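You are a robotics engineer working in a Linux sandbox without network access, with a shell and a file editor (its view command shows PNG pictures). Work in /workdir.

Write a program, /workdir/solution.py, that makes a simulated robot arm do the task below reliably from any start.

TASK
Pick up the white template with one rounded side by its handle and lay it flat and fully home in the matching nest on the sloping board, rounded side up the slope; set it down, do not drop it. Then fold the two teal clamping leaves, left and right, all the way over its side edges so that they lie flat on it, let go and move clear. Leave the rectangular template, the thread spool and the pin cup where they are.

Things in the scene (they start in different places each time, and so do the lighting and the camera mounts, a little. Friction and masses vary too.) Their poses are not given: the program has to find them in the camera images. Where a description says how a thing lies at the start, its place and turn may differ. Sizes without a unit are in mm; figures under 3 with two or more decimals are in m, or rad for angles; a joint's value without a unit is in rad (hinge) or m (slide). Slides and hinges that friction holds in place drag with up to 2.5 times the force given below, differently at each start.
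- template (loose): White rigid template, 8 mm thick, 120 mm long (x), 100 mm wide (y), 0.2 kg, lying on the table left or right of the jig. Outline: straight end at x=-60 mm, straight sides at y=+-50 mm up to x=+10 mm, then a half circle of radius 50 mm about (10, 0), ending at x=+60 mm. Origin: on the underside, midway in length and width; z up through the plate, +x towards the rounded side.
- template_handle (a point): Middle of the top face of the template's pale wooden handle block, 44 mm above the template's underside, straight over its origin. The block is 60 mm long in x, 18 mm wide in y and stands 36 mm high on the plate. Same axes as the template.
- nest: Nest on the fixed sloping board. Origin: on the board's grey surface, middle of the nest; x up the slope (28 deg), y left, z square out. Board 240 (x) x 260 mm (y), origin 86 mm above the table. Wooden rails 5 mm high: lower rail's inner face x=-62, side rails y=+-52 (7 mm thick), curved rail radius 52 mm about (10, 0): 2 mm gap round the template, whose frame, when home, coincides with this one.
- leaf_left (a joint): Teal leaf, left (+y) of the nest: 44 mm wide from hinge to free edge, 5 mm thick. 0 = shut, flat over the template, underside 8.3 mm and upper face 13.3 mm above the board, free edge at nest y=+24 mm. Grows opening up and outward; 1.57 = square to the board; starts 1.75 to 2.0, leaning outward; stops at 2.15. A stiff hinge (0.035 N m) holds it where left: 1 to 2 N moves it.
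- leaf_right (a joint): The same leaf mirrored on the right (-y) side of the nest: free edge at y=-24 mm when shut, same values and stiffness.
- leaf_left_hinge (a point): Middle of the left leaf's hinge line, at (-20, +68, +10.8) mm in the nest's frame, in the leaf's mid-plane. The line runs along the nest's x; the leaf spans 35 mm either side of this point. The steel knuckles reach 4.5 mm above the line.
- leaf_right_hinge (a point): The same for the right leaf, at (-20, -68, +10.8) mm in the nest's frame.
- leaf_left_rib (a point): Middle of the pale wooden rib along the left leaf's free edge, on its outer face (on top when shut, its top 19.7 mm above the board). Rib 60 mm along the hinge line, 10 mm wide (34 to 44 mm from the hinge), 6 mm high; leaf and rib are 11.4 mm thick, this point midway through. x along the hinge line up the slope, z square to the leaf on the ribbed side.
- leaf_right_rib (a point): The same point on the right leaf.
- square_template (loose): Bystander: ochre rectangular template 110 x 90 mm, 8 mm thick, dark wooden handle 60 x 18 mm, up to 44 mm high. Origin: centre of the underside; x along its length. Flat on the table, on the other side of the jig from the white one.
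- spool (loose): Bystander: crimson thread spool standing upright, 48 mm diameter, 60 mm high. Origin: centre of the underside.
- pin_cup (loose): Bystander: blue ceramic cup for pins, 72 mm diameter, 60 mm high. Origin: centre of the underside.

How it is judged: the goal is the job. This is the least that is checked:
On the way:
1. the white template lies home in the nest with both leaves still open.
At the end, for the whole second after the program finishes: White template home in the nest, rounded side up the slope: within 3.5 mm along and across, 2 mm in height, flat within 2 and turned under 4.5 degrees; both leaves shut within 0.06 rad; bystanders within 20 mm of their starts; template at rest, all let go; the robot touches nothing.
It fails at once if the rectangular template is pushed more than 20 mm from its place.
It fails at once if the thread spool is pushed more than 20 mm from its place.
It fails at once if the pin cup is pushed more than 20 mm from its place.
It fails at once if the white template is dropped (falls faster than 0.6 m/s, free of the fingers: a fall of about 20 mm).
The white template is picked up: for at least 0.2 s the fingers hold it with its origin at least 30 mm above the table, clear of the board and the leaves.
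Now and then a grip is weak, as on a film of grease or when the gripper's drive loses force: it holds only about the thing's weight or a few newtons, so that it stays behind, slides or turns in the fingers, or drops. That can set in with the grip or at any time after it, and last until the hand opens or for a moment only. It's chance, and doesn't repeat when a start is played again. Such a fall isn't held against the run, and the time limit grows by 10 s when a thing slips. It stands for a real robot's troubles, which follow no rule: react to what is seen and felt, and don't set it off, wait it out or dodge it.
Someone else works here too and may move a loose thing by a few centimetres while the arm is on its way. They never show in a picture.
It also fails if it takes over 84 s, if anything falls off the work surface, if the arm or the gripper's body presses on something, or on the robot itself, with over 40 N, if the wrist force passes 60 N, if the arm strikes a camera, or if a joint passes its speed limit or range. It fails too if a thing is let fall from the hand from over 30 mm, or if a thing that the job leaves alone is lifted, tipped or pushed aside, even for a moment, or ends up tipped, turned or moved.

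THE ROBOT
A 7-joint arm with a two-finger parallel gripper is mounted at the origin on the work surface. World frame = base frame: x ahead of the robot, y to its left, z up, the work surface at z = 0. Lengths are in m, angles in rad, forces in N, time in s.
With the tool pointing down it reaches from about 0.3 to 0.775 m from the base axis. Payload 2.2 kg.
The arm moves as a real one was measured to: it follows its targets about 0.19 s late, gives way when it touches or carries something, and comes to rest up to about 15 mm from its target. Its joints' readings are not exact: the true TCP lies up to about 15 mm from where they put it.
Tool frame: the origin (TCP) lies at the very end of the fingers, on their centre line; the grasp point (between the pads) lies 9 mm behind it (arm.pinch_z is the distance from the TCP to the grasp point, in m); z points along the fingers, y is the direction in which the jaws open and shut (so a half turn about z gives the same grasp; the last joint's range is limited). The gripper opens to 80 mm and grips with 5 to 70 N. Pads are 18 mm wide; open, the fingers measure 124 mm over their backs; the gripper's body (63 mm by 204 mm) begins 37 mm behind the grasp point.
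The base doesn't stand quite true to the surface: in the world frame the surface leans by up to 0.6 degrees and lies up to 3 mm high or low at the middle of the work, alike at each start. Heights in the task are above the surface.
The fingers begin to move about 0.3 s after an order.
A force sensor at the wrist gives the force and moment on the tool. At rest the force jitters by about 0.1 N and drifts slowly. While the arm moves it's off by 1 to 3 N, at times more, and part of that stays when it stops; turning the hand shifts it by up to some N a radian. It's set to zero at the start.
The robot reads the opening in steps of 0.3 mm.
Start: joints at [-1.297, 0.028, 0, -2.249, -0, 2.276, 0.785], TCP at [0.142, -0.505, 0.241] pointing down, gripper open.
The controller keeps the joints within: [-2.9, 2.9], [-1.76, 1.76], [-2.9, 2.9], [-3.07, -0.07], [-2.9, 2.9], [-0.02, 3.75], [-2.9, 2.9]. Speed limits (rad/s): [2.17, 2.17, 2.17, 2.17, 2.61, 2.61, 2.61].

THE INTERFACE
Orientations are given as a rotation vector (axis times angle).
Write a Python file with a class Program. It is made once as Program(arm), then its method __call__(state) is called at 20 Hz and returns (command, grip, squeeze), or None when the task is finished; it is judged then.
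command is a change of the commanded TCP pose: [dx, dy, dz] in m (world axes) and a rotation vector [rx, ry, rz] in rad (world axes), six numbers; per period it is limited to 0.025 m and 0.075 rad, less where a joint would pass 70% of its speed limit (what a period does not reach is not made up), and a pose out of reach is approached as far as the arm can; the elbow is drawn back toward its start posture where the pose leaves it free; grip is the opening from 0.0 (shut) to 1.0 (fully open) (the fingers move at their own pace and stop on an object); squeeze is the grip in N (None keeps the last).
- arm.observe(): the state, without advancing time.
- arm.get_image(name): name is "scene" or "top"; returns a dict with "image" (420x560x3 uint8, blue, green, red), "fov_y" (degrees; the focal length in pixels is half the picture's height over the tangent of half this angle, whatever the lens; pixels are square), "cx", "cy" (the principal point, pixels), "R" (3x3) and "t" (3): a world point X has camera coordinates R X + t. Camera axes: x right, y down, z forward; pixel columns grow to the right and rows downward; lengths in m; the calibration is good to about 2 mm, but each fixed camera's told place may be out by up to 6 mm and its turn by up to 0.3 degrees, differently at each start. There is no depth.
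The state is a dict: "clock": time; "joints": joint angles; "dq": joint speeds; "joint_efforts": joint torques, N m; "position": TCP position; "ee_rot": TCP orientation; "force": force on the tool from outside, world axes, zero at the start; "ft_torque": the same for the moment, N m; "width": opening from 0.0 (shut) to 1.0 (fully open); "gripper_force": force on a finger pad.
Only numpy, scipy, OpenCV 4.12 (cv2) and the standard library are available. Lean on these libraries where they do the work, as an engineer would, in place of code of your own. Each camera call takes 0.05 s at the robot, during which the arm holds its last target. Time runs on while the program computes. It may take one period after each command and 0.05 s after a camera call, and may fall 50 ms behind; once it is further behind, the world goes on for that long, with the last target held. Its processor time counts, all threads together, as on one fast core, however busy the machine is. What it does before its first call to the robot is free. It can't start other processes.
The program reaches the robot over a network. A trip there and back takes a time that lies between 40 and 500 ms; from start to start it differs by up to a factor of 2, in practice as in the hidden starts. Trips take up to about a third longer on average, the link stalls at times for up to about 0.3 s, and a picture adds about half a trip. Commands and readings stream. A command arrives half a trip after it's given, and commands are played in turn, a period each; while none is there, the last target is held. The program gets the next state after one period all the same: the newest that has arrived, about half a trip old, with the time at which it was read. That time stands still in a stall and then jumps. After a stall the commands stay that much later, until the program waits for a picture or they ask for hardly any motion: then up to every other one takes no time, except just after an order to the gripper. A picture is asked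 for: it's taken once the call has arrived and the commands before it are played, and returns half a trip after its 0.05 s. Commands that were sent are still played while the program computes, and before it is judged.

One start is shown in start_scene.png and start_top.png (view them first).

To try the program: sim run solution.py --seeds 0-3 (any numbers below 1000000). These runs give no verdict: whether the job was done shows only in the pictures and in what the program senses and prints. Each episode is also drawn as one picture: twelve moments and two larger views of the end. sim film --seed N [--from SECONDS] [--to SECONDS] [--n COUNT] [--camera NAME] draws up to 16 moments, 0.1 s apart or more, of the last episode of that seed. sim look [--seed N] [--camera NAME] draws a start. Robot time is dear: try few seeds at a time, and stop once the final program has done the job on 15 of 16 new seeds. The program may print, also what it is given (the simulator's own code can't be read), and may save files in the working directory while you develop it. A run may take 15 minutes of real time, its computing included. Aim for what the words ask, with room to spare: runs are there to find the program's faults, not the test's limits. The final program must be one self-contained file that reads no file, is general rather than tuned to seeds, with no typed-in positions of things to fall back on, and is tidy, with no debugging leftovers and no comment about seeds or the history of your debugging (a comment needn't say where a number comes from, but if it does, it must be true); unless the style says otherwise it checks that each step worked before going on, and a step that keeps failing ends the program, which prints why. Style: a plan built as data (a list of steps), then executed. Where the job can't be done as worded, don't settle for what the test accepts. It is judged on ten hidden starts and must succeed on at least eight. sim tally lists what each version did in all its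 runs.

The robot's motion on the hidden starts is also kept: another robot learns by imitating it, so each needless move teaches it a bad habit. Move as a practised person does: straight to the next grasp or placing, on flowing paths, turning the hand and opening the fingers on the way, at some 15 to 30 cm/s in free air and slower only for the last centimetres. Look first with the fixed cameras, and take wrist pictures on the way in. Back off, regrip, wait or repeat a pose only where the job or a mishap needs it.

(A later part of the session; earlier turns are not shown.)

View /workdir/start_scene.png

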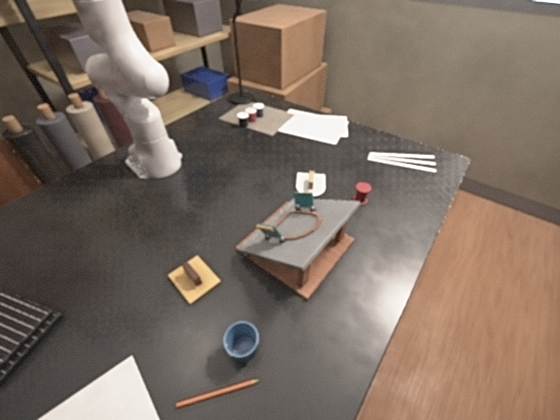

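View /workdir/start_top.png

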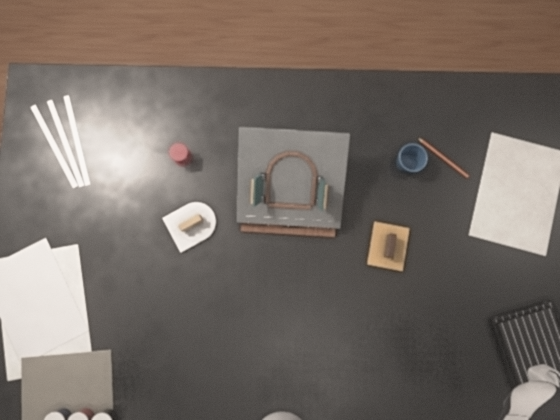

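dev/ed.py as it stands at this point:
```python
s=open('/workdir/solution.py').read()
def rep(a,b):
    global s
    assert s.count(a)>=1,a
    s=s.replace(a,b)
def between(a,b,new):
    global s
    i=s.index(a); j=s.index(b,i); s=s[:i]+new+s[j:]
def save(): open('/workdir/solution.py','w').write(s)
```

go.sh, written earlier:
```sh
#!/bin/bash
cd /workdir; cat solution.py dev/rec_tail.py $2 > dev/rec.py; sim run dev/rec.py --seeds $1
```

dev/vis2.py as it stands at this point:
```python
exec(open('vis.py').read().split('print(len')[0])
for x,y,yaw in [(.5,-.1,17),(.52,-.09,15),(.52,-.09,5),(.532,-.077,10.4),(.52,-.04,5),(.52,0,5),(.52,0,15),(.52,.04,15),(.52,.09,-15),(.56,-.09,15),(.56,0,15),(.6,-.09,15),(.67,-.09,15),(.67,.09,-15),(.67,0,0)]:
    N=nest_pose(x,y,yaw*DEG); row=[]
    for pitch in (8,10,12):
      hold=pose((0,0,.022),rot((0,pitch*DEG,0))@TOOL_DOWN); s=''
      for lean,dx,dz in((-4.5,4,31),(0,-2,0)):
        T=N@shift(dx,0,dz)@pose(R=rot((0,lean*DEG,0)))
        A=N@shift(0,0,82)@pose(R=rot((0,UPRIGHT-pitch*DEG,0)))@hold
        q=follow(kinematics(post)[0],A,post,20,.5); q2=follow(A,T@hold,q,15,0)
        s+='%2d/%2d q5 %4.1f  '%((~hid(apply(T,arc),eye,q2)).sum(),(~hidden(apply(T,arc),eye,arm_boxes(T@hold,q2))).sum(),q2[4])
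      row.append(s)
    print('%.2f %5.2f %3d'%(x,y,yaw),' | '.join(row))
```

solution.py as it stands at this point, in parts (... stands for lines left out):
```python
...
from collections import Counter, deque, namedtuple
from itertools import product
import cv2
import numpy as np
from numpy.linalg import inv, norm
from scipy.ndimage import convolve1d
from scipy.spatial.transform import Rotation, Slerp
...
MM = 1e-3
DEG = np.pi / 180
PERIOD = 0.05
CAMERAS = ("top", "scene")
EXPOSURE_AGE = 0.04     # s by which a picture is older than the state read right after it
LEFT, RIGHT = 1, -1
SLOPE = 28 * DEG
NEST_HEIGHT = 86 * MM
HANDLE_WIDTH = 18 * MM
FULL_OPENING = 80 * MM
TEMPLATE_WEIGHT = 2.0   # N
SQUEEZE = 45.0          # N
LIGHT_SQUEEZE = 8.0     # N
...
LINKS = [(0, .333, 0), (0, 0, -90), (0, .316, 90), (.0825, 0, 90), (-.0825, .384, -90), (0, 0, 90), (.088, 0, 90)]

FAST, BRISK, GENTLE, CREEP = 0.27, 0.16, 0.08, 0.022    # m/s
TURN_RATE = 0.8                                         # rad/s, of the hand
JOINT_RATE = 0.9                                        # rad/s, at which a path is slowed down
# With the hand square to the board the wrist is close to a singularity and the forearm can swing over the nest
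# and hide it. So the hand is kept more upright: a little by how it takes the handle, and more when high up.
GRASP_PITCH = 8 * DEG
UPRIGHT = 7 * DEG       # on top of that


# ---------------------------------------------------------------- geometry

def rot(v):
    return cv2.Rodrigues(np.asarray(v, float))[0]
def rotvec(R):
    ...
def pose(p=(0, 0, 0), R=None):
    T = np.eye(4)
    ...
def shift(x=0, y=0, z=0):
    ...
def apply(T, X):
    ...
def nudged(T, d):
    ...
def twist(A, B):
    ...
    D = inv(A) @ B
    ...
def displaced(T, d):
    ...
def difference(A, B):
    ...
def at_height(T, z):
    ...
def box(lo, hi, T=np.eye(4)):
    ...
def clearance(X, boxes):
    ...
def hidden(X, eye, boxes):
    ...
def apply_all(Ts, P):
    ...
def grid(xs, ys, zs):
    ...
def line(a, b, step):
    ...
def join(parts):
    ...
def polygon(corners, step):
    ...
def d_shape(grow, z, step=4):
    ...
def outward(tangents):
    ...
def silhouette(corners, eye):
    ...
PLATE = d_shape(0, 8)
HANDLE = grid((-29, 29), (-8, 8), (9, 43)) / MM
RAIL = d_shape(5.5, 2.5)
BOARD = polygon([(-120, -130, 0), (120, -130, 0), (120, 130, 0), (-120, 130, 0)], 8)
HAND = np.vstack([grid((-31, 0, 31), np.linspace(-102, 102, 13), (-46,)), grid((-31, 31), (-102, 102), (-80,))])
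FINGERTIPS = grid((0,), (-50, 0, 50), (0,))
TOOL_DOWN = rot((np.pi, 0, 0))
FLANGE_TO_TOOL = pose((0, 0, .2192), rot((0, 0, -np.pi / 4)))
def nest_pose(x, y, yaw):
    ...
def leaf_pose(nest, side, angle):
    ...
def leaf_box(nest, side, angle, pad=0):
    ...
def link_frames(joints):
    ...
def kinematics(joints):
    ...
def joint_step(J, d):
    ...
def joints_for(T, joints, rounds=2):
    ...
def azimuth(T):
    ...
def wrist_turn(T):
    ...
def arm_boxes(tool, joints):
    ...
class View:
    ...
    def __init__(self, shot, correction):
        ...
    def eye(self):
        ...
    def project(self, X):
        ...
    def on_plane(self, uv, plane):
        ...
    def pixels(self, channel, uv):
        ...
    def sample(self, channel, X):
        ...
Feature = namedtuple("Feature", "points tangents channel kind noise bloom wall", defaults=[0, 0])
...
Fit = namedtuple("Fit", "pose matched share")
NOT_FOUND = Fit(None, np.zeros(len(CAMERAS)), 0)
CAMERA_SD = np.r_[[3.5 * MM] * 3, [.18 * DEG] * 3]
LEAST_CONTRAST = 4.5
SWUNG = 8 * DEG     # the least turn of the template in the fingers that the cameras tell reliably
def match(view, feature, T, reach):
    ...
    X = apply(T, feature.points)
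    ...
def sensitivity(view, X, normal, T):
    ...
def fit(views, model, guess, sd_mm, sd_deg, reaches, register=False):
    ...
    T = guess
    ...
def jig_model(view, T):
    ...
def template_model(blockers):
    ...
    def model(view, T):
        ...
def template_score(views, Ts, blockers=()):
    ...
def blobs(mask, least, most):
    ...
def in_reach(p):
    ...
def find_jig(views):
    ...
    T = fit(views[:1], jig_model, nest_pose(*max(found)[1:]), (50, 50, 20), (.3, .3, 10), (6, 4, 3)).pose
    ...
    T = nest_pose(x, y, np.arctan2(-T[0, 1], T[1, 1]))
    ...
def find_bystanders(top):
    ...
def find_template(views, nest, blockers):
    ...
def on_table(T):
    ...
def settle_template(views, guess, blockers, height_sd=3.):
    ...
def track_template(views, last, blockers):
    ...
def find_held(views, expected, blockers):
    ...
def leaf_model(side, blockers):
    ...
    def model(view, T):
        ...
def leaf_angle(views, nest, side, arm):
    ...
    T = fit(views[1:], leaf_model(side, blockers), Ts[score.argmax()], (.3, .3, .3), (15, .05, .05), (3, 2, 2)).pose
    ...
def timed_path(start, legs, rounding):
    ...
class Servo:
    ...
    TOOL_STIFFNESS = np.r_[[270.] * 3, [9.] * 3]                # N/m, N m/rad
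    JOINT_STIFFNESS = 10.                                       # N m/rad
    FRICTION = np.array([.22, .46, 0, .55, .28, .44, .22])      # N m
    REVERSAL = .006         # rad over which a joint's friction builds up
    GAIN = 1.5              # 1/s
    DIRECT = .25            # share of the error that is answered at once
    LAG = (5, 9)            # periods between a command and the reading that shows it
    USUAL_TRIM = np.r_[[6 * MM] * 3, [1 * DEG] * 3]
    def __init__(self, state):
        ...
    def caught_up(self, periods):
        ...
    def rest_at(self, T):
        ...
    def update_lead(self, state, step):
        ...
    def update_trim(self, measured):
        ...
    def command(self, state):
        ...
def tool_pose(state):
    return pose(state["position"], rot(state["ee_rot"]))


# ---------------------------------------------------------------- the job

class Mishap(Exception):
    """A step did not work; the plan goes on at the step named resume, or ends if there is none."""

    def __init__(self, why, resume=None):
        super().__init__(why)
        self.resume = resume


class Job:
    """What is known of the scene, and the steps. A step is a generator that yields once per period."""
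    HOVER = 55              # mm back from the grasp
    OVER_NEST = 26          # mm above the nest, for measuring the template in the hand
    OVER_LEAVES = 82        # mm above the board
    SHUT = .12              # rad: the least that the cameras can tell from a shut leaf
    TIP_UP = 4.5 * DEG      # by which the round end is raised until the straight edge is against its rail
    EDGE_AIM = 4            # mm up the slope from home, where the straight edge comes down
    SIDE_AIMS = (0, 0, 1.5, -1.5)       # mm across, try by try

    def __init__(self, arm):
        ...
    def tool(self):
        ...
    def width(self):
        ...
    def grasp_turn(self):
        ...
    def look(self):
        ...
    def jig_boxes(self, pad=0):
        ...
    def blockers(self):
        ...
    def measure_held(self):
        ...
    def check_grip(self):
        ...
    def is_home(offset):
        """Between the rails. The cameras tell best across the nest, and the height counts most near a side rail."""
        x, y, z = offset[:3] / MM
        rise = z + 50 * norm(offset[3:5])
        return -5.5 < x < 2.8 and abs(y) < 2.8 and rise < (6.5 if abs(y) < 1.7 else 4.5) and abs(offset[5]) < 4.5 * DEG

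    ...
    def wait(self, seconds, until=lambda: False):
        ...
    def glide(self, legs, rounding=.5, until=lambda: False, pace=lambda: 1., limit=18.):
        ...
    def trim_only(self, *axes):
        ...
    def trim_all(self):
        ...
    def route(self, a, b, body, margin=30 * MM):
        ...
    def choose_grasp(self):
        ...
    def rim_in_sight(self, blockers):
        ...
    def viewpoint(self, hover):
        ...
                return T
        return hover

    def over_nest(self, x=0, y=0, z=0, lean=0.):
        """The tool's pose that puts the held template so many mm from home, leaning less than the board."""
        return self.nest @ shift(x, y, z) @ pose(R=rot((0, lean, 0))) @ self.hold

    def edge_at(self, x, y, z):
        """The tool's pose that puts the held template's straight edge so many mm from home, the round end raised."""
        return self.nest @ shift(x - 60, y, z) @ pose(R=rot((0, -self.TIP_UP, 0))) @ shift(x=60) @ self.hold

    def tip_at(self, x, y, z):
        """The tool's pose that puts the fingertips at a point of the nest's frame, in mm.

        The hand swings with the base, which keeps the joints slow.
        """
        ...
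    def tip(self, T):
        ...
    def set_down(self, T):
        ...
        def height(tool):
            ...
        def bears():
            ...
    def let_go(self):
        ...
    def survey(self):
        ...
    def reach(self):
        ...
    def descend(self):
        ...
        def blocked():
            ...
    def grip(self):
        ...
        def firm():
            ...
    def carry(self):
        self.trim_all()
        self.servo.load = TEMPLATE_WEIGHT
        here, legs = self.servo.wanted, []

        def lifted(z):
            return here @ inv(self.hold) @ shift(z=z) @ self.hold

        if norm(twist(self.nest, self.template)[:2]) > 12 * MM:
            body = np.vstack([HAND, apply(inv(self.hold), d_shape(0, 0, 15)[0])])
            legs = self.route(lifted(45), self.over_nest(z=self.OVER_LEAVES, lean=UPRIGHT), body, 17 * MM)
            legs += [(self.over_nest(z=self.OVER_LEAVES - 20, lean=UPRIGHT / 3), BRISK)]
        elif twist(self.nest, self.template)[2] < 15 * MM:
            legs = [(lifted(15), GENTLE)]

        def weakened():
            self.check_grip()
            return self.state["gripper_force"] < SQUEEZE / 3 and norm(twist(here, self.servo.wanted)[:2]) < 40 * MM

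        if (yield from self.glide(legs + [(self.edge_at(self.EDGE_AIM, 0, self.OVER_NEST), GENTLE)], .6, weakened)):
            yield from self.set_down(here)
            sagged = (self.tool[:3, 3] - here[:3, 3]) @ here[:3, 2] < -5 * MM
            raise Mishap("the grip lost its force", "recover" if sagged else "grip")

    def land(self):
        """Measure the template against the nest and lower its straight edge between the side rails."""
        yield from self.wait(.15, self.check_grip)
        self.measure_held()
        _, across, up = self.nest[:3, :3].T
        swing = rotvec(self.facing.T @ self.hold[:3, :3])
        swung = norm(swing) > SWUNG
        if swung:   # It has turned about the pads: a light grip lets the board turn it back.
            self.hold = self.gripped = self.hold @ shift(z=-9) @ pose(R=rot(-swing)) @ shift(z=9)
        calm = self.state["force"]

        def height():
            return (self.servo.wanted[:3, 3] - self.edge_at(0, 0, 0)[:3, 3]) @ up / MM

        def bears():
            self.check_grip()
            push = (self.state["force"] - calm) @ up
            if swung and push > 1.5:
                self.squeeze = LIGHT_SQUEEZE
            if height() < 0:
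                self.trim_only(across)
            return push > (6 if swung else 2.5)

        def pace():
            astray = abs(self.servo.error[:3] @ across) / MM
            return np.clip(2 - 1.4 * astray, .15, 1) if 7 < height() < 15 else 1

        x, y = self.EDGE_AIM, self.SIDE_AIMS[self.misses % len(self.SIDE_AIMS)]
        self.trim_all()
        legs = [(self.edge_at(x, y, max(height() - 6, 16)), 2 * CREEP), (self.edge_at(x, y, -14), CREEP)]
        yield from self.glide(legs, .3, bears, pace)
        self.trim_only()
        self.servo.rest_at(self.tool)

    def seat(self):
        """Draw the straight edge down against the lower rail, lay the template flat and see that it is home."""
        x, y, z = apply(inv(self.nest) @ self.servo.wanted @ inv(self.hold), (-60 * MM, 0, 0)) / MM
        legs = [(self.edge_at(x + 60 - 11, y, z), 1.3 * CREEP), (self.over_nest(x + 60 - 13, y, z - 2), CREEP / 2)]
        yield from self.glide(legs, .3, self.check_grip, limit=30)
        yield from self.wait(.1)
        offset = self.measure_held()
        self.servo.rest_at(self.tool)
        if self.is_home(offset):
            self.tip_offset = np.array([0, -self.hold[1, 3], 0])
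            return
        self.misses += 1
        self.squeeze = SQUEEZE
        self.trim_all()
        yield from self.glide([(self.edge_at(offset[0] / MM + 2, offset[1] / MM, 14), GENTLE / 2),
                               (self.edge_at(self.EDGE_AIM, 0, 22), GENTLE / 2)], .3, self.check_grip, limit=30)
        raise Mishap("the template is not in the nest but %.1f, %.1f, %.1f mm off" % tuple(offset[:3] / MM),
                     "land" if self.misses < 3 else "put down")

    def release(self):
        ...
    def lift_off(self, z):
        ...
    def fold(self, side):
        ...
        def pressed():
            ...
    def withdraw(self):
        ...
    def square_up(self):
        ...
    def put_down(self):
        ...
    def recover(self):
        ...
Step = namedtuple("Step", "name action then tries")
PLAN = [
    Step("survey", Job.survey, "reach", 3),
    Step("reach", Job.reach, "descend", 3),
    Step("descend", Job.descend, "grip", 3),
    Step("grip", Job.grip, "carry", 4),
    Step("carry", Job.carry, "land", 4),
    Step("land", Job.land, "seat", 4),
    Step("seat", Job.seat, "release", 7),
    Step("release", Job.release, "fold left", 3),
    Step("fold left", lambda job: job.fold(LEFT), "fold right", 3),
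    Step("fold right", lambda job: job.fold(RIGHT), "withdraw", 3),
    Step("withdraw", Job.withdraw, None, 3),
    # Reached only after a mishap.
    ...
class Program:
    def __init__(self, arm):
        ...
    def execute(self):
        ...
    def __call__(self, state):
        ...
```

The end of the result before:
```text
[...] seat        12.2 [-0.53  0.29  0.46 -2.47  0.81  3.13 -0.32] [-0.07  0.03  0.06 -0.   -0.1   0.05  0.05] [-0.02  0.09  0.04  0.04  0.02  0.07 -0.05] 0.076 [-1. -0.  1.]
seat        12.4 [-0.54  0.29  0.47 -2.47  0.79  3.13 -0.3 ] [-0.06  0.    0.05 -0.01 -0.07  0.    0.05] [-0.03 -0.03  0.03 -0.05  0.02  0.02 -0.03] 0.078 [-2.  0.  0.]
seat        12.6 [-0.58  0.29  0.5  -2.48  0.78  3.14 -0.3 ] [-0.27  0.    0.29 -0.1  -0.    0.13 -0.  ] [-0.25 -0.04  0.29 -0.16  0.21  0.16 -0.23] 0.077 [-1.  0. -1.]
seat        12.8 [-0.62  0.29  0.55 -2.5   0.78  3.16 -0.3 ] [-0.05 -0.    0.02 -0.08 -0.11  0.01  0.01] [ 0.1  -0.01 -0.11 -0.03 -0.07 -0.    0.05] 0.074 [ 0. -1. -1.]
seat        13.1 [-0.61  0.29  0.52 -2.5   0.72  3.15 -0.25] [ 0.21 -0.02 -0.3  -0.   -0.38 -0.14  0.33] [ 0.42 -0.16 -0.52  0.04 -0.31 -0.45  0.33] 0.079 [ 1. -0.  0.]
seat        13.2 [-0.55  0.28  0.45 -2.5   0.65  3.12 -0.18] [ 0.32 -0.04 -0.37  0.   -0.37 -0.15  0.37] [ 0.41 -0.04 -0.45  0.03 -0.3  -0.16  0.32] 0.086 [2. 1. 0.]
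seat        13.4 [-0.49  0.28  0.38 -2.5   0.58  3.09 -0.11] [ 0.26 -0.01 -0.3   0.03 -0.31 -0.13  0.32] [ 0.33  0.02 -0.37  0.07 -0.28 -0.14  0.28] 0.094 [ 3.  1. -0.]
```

```bash
cd /workdir/dev && cat > vis3.py <<'EOF'
exec(open('vis.py').read().split('print(len')[0])
for x,y,yaw in [(.5,-.1,17),(.52,-.09,15),(.52,-.09,5),(.532,-.077,10.4),(.52,0,5),(.52,0,15),(.52,.09,-15),(.56,-.09,15),(.6,-.09,15),(.67,-.09,15),(.67,.09,-15),(.67,0,0)]:
    N=nest_pose(x,y,yaw*DEG); row=[]
    for pitch in (8,10,12):
      hold=pose((0,0,.022),rot((0,pitch*DEG,0))@TOOL_DOWN); s=''
      for roll in (4,-4):
        T=N@shift(4,0,34)@pose(R=rot((roll*DEG,-4.5*DEG,0)))
        A=N@shift(0,0,82)@pose(R=rot((0,UPRIGHT,0)))@hold
        q=follow(kinematics(post)[0],A,post,20,.5); q2=follow(A,T@hold,q,15,0)
        s+='%2d q5 %4.1f s %.3f  '%((~hidden(apply(T,arc),eye,arm_boxes(T@hold,q2))).sum(),q2[4],np.linalg.svd(kinematics(q2)[1])[1][-1])
      row.append(s)
    print('%.2f %5.2f %3d'%(x,y,yaw),' | '.join(row))
EOF
python vis3.py
```

```text
0.50 -0.10  17 18 q5  1.1 s 0.106  27 q5  1.2 s 0.061   | 20 q5  1.0 s 0.110  33 q5  1.0 s 0.063   | 22 q5  0.8 s 0.117  37 q5  0.8 s 0.070  
0.52 -0.09  15 21 q5  1.1 s 0.103  35 q5  1.1 s 0.056   | 24 q5  0.9 s 0.109  37 q5  0.8 s 0.063   | 25 q5  0.8 s 0.118  35 q5  0.6 s 0.075  
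0.52 -0.09   5 28 q5  1.1 s 0.077  39 q5  0.7 s 0.042   | 32 q5  0.9 s 0.084  37 q5  0.4 s 0.054   | 35 q5  0.8 s 0.095  35 q5  0.2 s 0.070  
0.53 -0.08  10 26 q5  1.0 s 0.090  39 q5  0.8 s 0.049   | 29 q5  0.9 s 0.098  37 q5  0.6 s 0.062   | 32 q5  0.8 s 0.109  35 q5  0.4 s 0.078  
0.52  0.00   5 40 q5  1.1 s 0.051  40 q5 -0.4 s 0.044   | 38 q5  0.9 s 0.060  38 q5 -0.4 s 0.050   | 37 q5  0.7 s 0.072  37 q5 -0.3 s 0.064  
0.52  0.00  15 31 q5  1.1 s 0.075  40 q5  0.8 s 0.036   | 35 q5  1.0 s 0.081  38 q5  0.5 s 0.048   | 37 q5  0.8 s 0.091  37 q5  0.3 s 0.063  
0.52  0.09 -15 39 q5 -1.1 s 0.056  39 q5 -1.1 s 0.103   | 37 q5 -0.8 s 0.063  38 q5 -0.9 s 0.109   | 34 q5 -0.6 s 0.075  37 q5 -0.8 s 0.118  
0.56 -0.09  15 24 q5  0.9 s 0.117  37 q5  0.8 s 0.074   | 25 q5  0.8 s 0.127  35 q5  0.6 s 0.088   | 27 q5  0.7 s 0.139  33 q5  0.4 s 0.105  
0.60 -0.09  15 26 q5  0.7 s 0.133  37 q5  0.5 s 0.104   | 27 q5  0.6 s 0.146  35 q5  0.4 s 0.120   | 28 q5  0.5 s 0.159  32 q5  0.3 s 0.137  
0.67 -0.09  15 29 q5  0.5 s 0.163  34 q5  0.3 s 0.158   | 28 q5  0.4 s 0.172  32 q5  0.3 s 0.172   | 27 q5  0.4 s 0.179  29 q5  0.2 s 0.185  
0.67  0.09 -15 34 q5 -0.3 s 0.158  34 q5 -0.5 s 0.163   | 33 q5 -0.3 s 0.172  33 q5 -0.4 s 0.172   | 30 q5 -0.2 s 0.185  31 q5 -0.4 s 0.179  
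0.67  0.00   0 32 q5  0.1 s 0.160  33 q5 -0.1 s 0.160   | 29 q5  0.1 s 0.172  30 q5 -0.1 s 0.172   | 27 q5  0.1 s 0.184  28 q5 -0.1 s 0.184
```

```bash
cd /workdir/dev && cp ../solution.py sol_edge.py && cat > e6.py <<'EOF'
from ed import *
rep("GRASP_PITCH = 8 * DEG\nUPRIGHT = 7 * DEG ","GRASP_PITCH = 10 * DEG\nUPRIGHT = 5 * DEG ")
rep('''    TIP_UP = 4.5 * DEG      # by which the round end is raised until the straight edge is against its rail
    EDGE_AIM = 4            # mm up the slope from home, where the straight edge comes down
    SIDE_AIMS = (0, 0, 1.5, -1.5)       # mm across, try by try
''','''    # The template is seated as by hand: tilted, its lower right corner comes down well inside the rails,
    # is drawn into their corner, and then the rest is laid flat.
    CORNER = shift(-60, -50)
    TILT = pose(R=rot((4.5 * DEG, -4.5 * DEG, 0)))
    AIM = (4, 2.5)          # mm from its home, where that corner comes down
    DRAW = (-11, -9)        # mm, a little more than its way to the rails
''')
rep('''    def edge_at(self, x, y, z):
        """The tool's pose that puts the held template's straight edge so many mm from home, the round end raised."""
        return self.nest @ shift(x - 60, y, z) @ pose(R=rot((0, -self.TIP_UP, 0))) @ shift(x=60) @ self.hold
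''','''    def corner_at(self, x, y, z):
        """The tool's pose that tilts the held template and puts its low corner so many mm from home."""
        return self.nest @ shift(x, y, z) @ self.CORNER @ self.TILT @ inv(self.CORNER) @ self.hold

    def corner(self, T):
        """How many mm from home a tool pose puts that corner."""
        return (inv(self.nest @ self.CORNER) @ T @ inv(self.hold) @ self.CORNER)[:3, 3] / MM
''')
rep("legs + [(self.edge_at(self.EDGE_AIM, 0, self.OVER_NEST), GENTLE)]","legs + [(self.corner_at(*self.AIM, self.OVER_NEST), GENTLE)]")
rep("self.over_nest(z=self.OVER_LEAVES - 20, lean=UPRIGHT / 3)","self.over_nest(z=self.OVER_LEAVES - 18)")
rep("and lower its straight edge between the side rails.","and lower its corner onto the board.")
rep('''            return (self.servo.wanted[:3, 3] - self.edge_at(0, 0, 0)[:3, 3]) @ up / MM
''','''            return self.corner(self.servo.wanted)[2]
''')
rep("np.clip(2 - 1.4 * astray, .15, 1)","np.clip(2.5 - astray, .2, 1)")
rep('''        x, y = self.EDGE_AIM, self.SIDE_AIMS[self.misses % len(self.SIDE_AIMS)]
''','')
rep('''        legs = [(self.edge_at(x, y, max(height() - 6, 16)), 2 * CREEP), (self.edge_at(x, y, -14), CREEP)]
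''','''        legs = [(self.corner_at(*self.AIM, max(height() - 8, 15)), 2 * CREEP), (self.corner_at(*self.AIM, -14), CREEP)]
''')
rep('''        """Draw the straight edge down against the lower rail, lay the template flat and see that it is home."""
        x, y, z = apply(inv(self.nest) @ self.servo.wanted @ inv(self.hold), (-60 * MM, 0, 0)) / MM
        legs = [(self.edge_at(x + 60 - 11, y, z), 1.3 * CREEP), (self.over_nest(x + 60 - 13, y, z - 2), CREEP / 2)]
''','''        """Draw the corner against the rails, lay the template flat and see that it is home."""
        x, y, z = self.corner(self.servo.wanted) + (*self.DRAW, 0)
        legs = [(self.corner_at(x, y, z), 1.5 * CREEP), (self.over_nest(x - 2, y + 1, z - 2), .75 * CREEP)]
''')
rep('''[(self.edge_at(offset[0] / MM + 2, offset[1] / MM, 14), GENTLE / 2),
                               (self.edge_at(self.EDGE_AIM, 0, 22), GENTLE / 2)]''','''[(self.corner_at(*offset[:2] / MM + 1, 12), GENTLE / 2),
                               (self.corner_at(*self.AIM, 20), GENTLE / 2)]''')
rep('''        """Between the rails. The cameras tell best across the nest, and the height counts most near a side rail."""
        x, y, z = offset[:3] / MM
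        rise = z + 50 * norm(offset[3:5])
        return -5.5 < x < 2.8 and abs(y) < 2.8 and rise < (6.5 if abs(y) < 1.7 else 4.5) and abs(offset[5]) < 4.5 * DEG
''','''        """Between the rails, as far as the cameras tell. The height counts most away from the rails it is drawn to."""
        (x, y, z), (roll, _, yaw) = offset[:3] / MM, abs(offset[3:]) / DEG
        rise = z + 50 * norm(offset[3:5])
        return -5.5 < x < 2.8 and -3.5 < y < 2.8 and rise < (6.5 if y < 1.7 else 4.5) and roll < 2 and yaw < 4.5
''')
save()
EOF
python e6.py; cd ..; dev/go.sh 103,1,6,12
```

```text
seed 103: ran (26.03 s, 0.07 s of it while the program computed)
  peaks (forces smoothed over 0.04 s; joint_speed as a share of its limit): {'wrist_N': 14.57, 'joint_speed': 0.41}; upsets: ['template was moved 18 mm at 2.2 s']
  printed:
       0.0 None/find_jig [ 0.  0.  0. -0. -0.  0.] n=[151.  98.] 1.00
       0.0 None/settle_template [ 515.4 -368.3   -1.7    0.2    0.2    3.4] n=[138. 136.] 0.99
       3.2 reach/settle_template [ 513.9 -386.2   -1.6    0.3    0.1    3.9] n=[ 0. 62.] 0.91
       9.5 land/find_held [ 0.5  9.4 28.9  5.1 -5.2  0.2] n=[34. 61.] 0.91
       13.4 seat/find_held [-2.8 -2.5  1.3 -0.1 -0.7  0.8] n=[30. 57.] 0.99
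       14.4 release/release [-3.2 -1.9  0.6  0.   0.3 -0. ] n=[31. 56.] 0.97
    Seen at the end: template -2.5, -1.7, 1.1 mm from home, leaves at 0.03 and -0.07 rad.
    Done: the template is home and both leaves are shut.
       24.0 withdraw/leaf_angle [-20.1 -68.1  10.8  -3.8  -0.    0. ] n=[19.] 0.86
       24.0 withdraw/withdraw [-2.5 -1.7  1.1  0.1  0.5  0. ] n=[57. 50.] 0.70
    id 7552 leaves {1: 0.03, -1: -0.07} grasp [ 0.  0. 26.] hold [ 7.1 -5.7 22.5]
        reach 0.5-3.1 Fmax 2 dq 0.55 ;    descend 3.2-5.4 Fmax 1 dq 0.32 ;    grip 5.5-6.0 Fmax 1 dq 0.05 ;    carry 6.1-9.3 Fmax 3 dq 1.05 ;    land 9.3-11.9 Fmax 2 dq 0.97 ;    seat 11.9-13.4 Fmax 7 dq 0.53 ;    fold left 14.4-18.1 Fmax 8 dq 0.61 tip [-20.2  59.2  22.1];    fold right 18.4-22.6 Fmax 12 dq 0.51 tip [-20.3 -62.2  19.4];
seed 1: ran (26.45 s, 0.12 s of it while the program computed)
  peaks (forces smoothed over 0.04 s; joint_speed as a share of its limit): {'wrist_N': 12.94, 'joint_speed': 0.37}
  printed:
       0.0 None/find_jig [ 0.  0.  0.  0. -0.  0.] n=[151.  85.] 0.98
       0.0 None/settle_template [523.3 294.    4.9   0.1  -0.1 -15.6] n=[135.   5.] 0.91
       4.6 reach/settle_template [523.8 293.9   4.9   0.1  -0.1 -18.5] n=[51.  9.] 0.86
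       11.6 land/find_held [11.8  8.6 33.1  4.4 -4.2  0.3] n=[49. 59.] 0.90
       14.8 seat/find_held [-1.8 -0.8  3.6  0.4 -0.2  0.3] n=[37. 56.] 0.97
       15.6 release/release [-3.  -0.5  0.8  0.3  0.3 -0. ] n=[28. 54.] 0.94
    Seen at the end: template -2.2, -0.3, 1.6 mm from home, leaves at -0.02 and -0.01 rad.
    Done: the template is home and both leaves are shut.
       24.7 withdraw/leaf_angle [-20.  -68.   10.8  -0.7   0.   -0. ] n=[19.] 0.86
       24.7 withdraw/withdraw [-2.2 -0.3  1.6  0.5  0.3  0. ] n=[72. 50.] 0.78
    id 6905 leaves {1: -0.02, -1: -0.01} grasp [ 0.  0. 26.] hold [-6.  -7.4 25.7]
        reach 0.4-4.5 Fmax 2 dq 0.55 ;    descend 4.6-7.1 Fmax 2 dq 0.49 ;    grip 7.1-7.7 Fmax 1 dq 0.01 ;    carry 7.7-11.3 Fmax 3 dq 0.96 ;    land 11.4-13.3 Fmax 2 dq 0.29 ;    seat 13.4-14.8 Fmax 7 dq 0.63 ;    fold left 15.6-19.5 Fmax 5 dq 0.52 tip [-20.3  58.   16.8];    fold right 19.5-23.4 Fmax 14 dq 0.48 tip [-21.3 -58.4  18.2];
seed 6: ran (26.42 s)
  peaks (forces smoothed over 0.04 s; joint_speed as a share of its limit): {'wrist_N': 13.78, 'joint_speed': 0.39}
  printed:
       0.0 None/find_jig [ 0. -0. -0.  0. -0.  0.] n=[151.  97.] 0.99
       0.0 None/settle_template [ 546.5 -351.2    5.7   -0.4   -0.6  -12.8] n=[127. 133.] 0.94
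       3.1 reach/settle_template [ 547.3 -350.9    5.7   -0.4   -0.6  -12. ] n=[ 0. 64.] 1.00
       9.4 land/find_held [-2.  -0.2 30.8  4.3 -3.8 -0. ] n=[37. 74.] 0.96
       13.2 seat/find_held [-2.4 -2.5  1.6  0.3 -0.8  0.5] n=[27. 62.] 0.99
       14.3 release/release [-3.3 -1.5  0.9  0.2  0.2 -0. ] n=[23. 52.] 0.94
    Seen at the end: template -2.7, -1.4, 0.3 mm from home, leaves at 0.02 and -0.02 rad.
    Done: the template is home and both leaves are shut.
       24.4 withdraw/leaf_angle [-20.  -68.   10.8  -1.3  -0.    0. ] n=[19.] 0.86
       24.4 withdraw/withdraw [-2.7 -1.4  0.3 -0.  -0.3 -0. ] n=[83. 53.] 0.90
    id 9539 leaves {1: 0.02, -1: -0.02} grasp [ 0.  0. 21.] hold [ 6.9  0.8 21.5]
        reach 0.5-3.1 Fmax 3 dq 0.64 ;    descend 3.1-5.3 Fmax 1 dq 0.37 ;    grip 5.3-5.9 Fmax 1 dq 0.05 ;    carry 5.9-9.2 Fmax 3 dq 0.85 ;    land 9.3-11.6 Fmax 3 dq 0.26 ;    seat 11.6-13.1 Fmax 10 dq 0.49 ;    fold left 14.3-18.7 Fmax 7 dq 0.62 tip [-20.9  55.1  14.3];    fold right 18.7-23.0 Fmax 14 dq 0.49 tip [-20.4 -58.6  14.9];
seed 12: ran (25.79 s, 0.11 s of it while the program computed)
  peaks (forces smoothed over 0.04 s; joint_speed as a share of its limit): {'wrist_N': 12.66, 'joint_speed': 0.38}
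  printed:
       0.0 None/find_jig [ 0.  0.  0.  0.  0. -0.] n=[151.  89.] 0.95
       0.0 None/settle_template [553.6 366.7   1.3  -0.    0.2 -39.8] n=[138. 117.] 0.96
       5.0 reach/settle_template [552.7 365.5   1.3   0.1   0.2 -39.6] n=[  0. 110.] 0.90
       10.7 land/find_held [ 3.3 -5.  36.1  4.7 -4.7  0.2] n=[44. 74.] 0.91
       14.1 seat/find_held [ 0.  -2.   2.8 -0.1  0.1  0.2] n=[37. 65.] 0.94
       14.9 release/release [-1.1 -0.8  1.1  0.3  0.2  0. ] n=[30. 49.] 0.82
    Seen at the end: template -1.3, -0.9, 1.0 mm from home, leaves at -0.01 and 0.07 rad.
    Done: the template is home and both leaves are shut.
       24.1 withdraw/leaf_angle [-19.9 -67.9  10.8   4.1   0.   -0. ] n=[17.] 0.77
       24.1 withdraw/withdraw [-1.3 -0.9  1.   0.3  0.4 -0.1] n=[61. 52.] 0.73
    id 9520 leaves {1: -0.01, -1: 0.07} grasp [ 0.  0. 24.] hold [-1.3  4.6 20.7]
        reach 0.4-4.9 Fmax 2 dq 0.82 ;    descend 5.0-6.9 Fmax 1 dq 0.26 ;    grip 7.0-7.5 Fmax 1 dq 0.05 ;    carry 7.5-10.5 Fmax 4 dq 0.86 ;    land 10.6-12.5 Fmax 3 dq 0.21 ;    seat 12.5-14.0 Fmax 5 dq 0.37 ;    fold left 14.9-18.8 Fmax 4 dq 0.51 tip [-20.5  57.8  17.1];    fold right 18.8-22.7 Fmax 13 dq 0.46 tip [-20.4 -59.2  17.1];
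seed 1 drawn, picture: /workdir/pics/film_59_1.png
seed 6 drawn, picture: /workdir/pics/film_59_6.png
seed 12 drawn, picture: /workdir/pics/film_59_12.png
seed 103 drawn, picture: /workdir/pics/film_59_103.png
4 run
```

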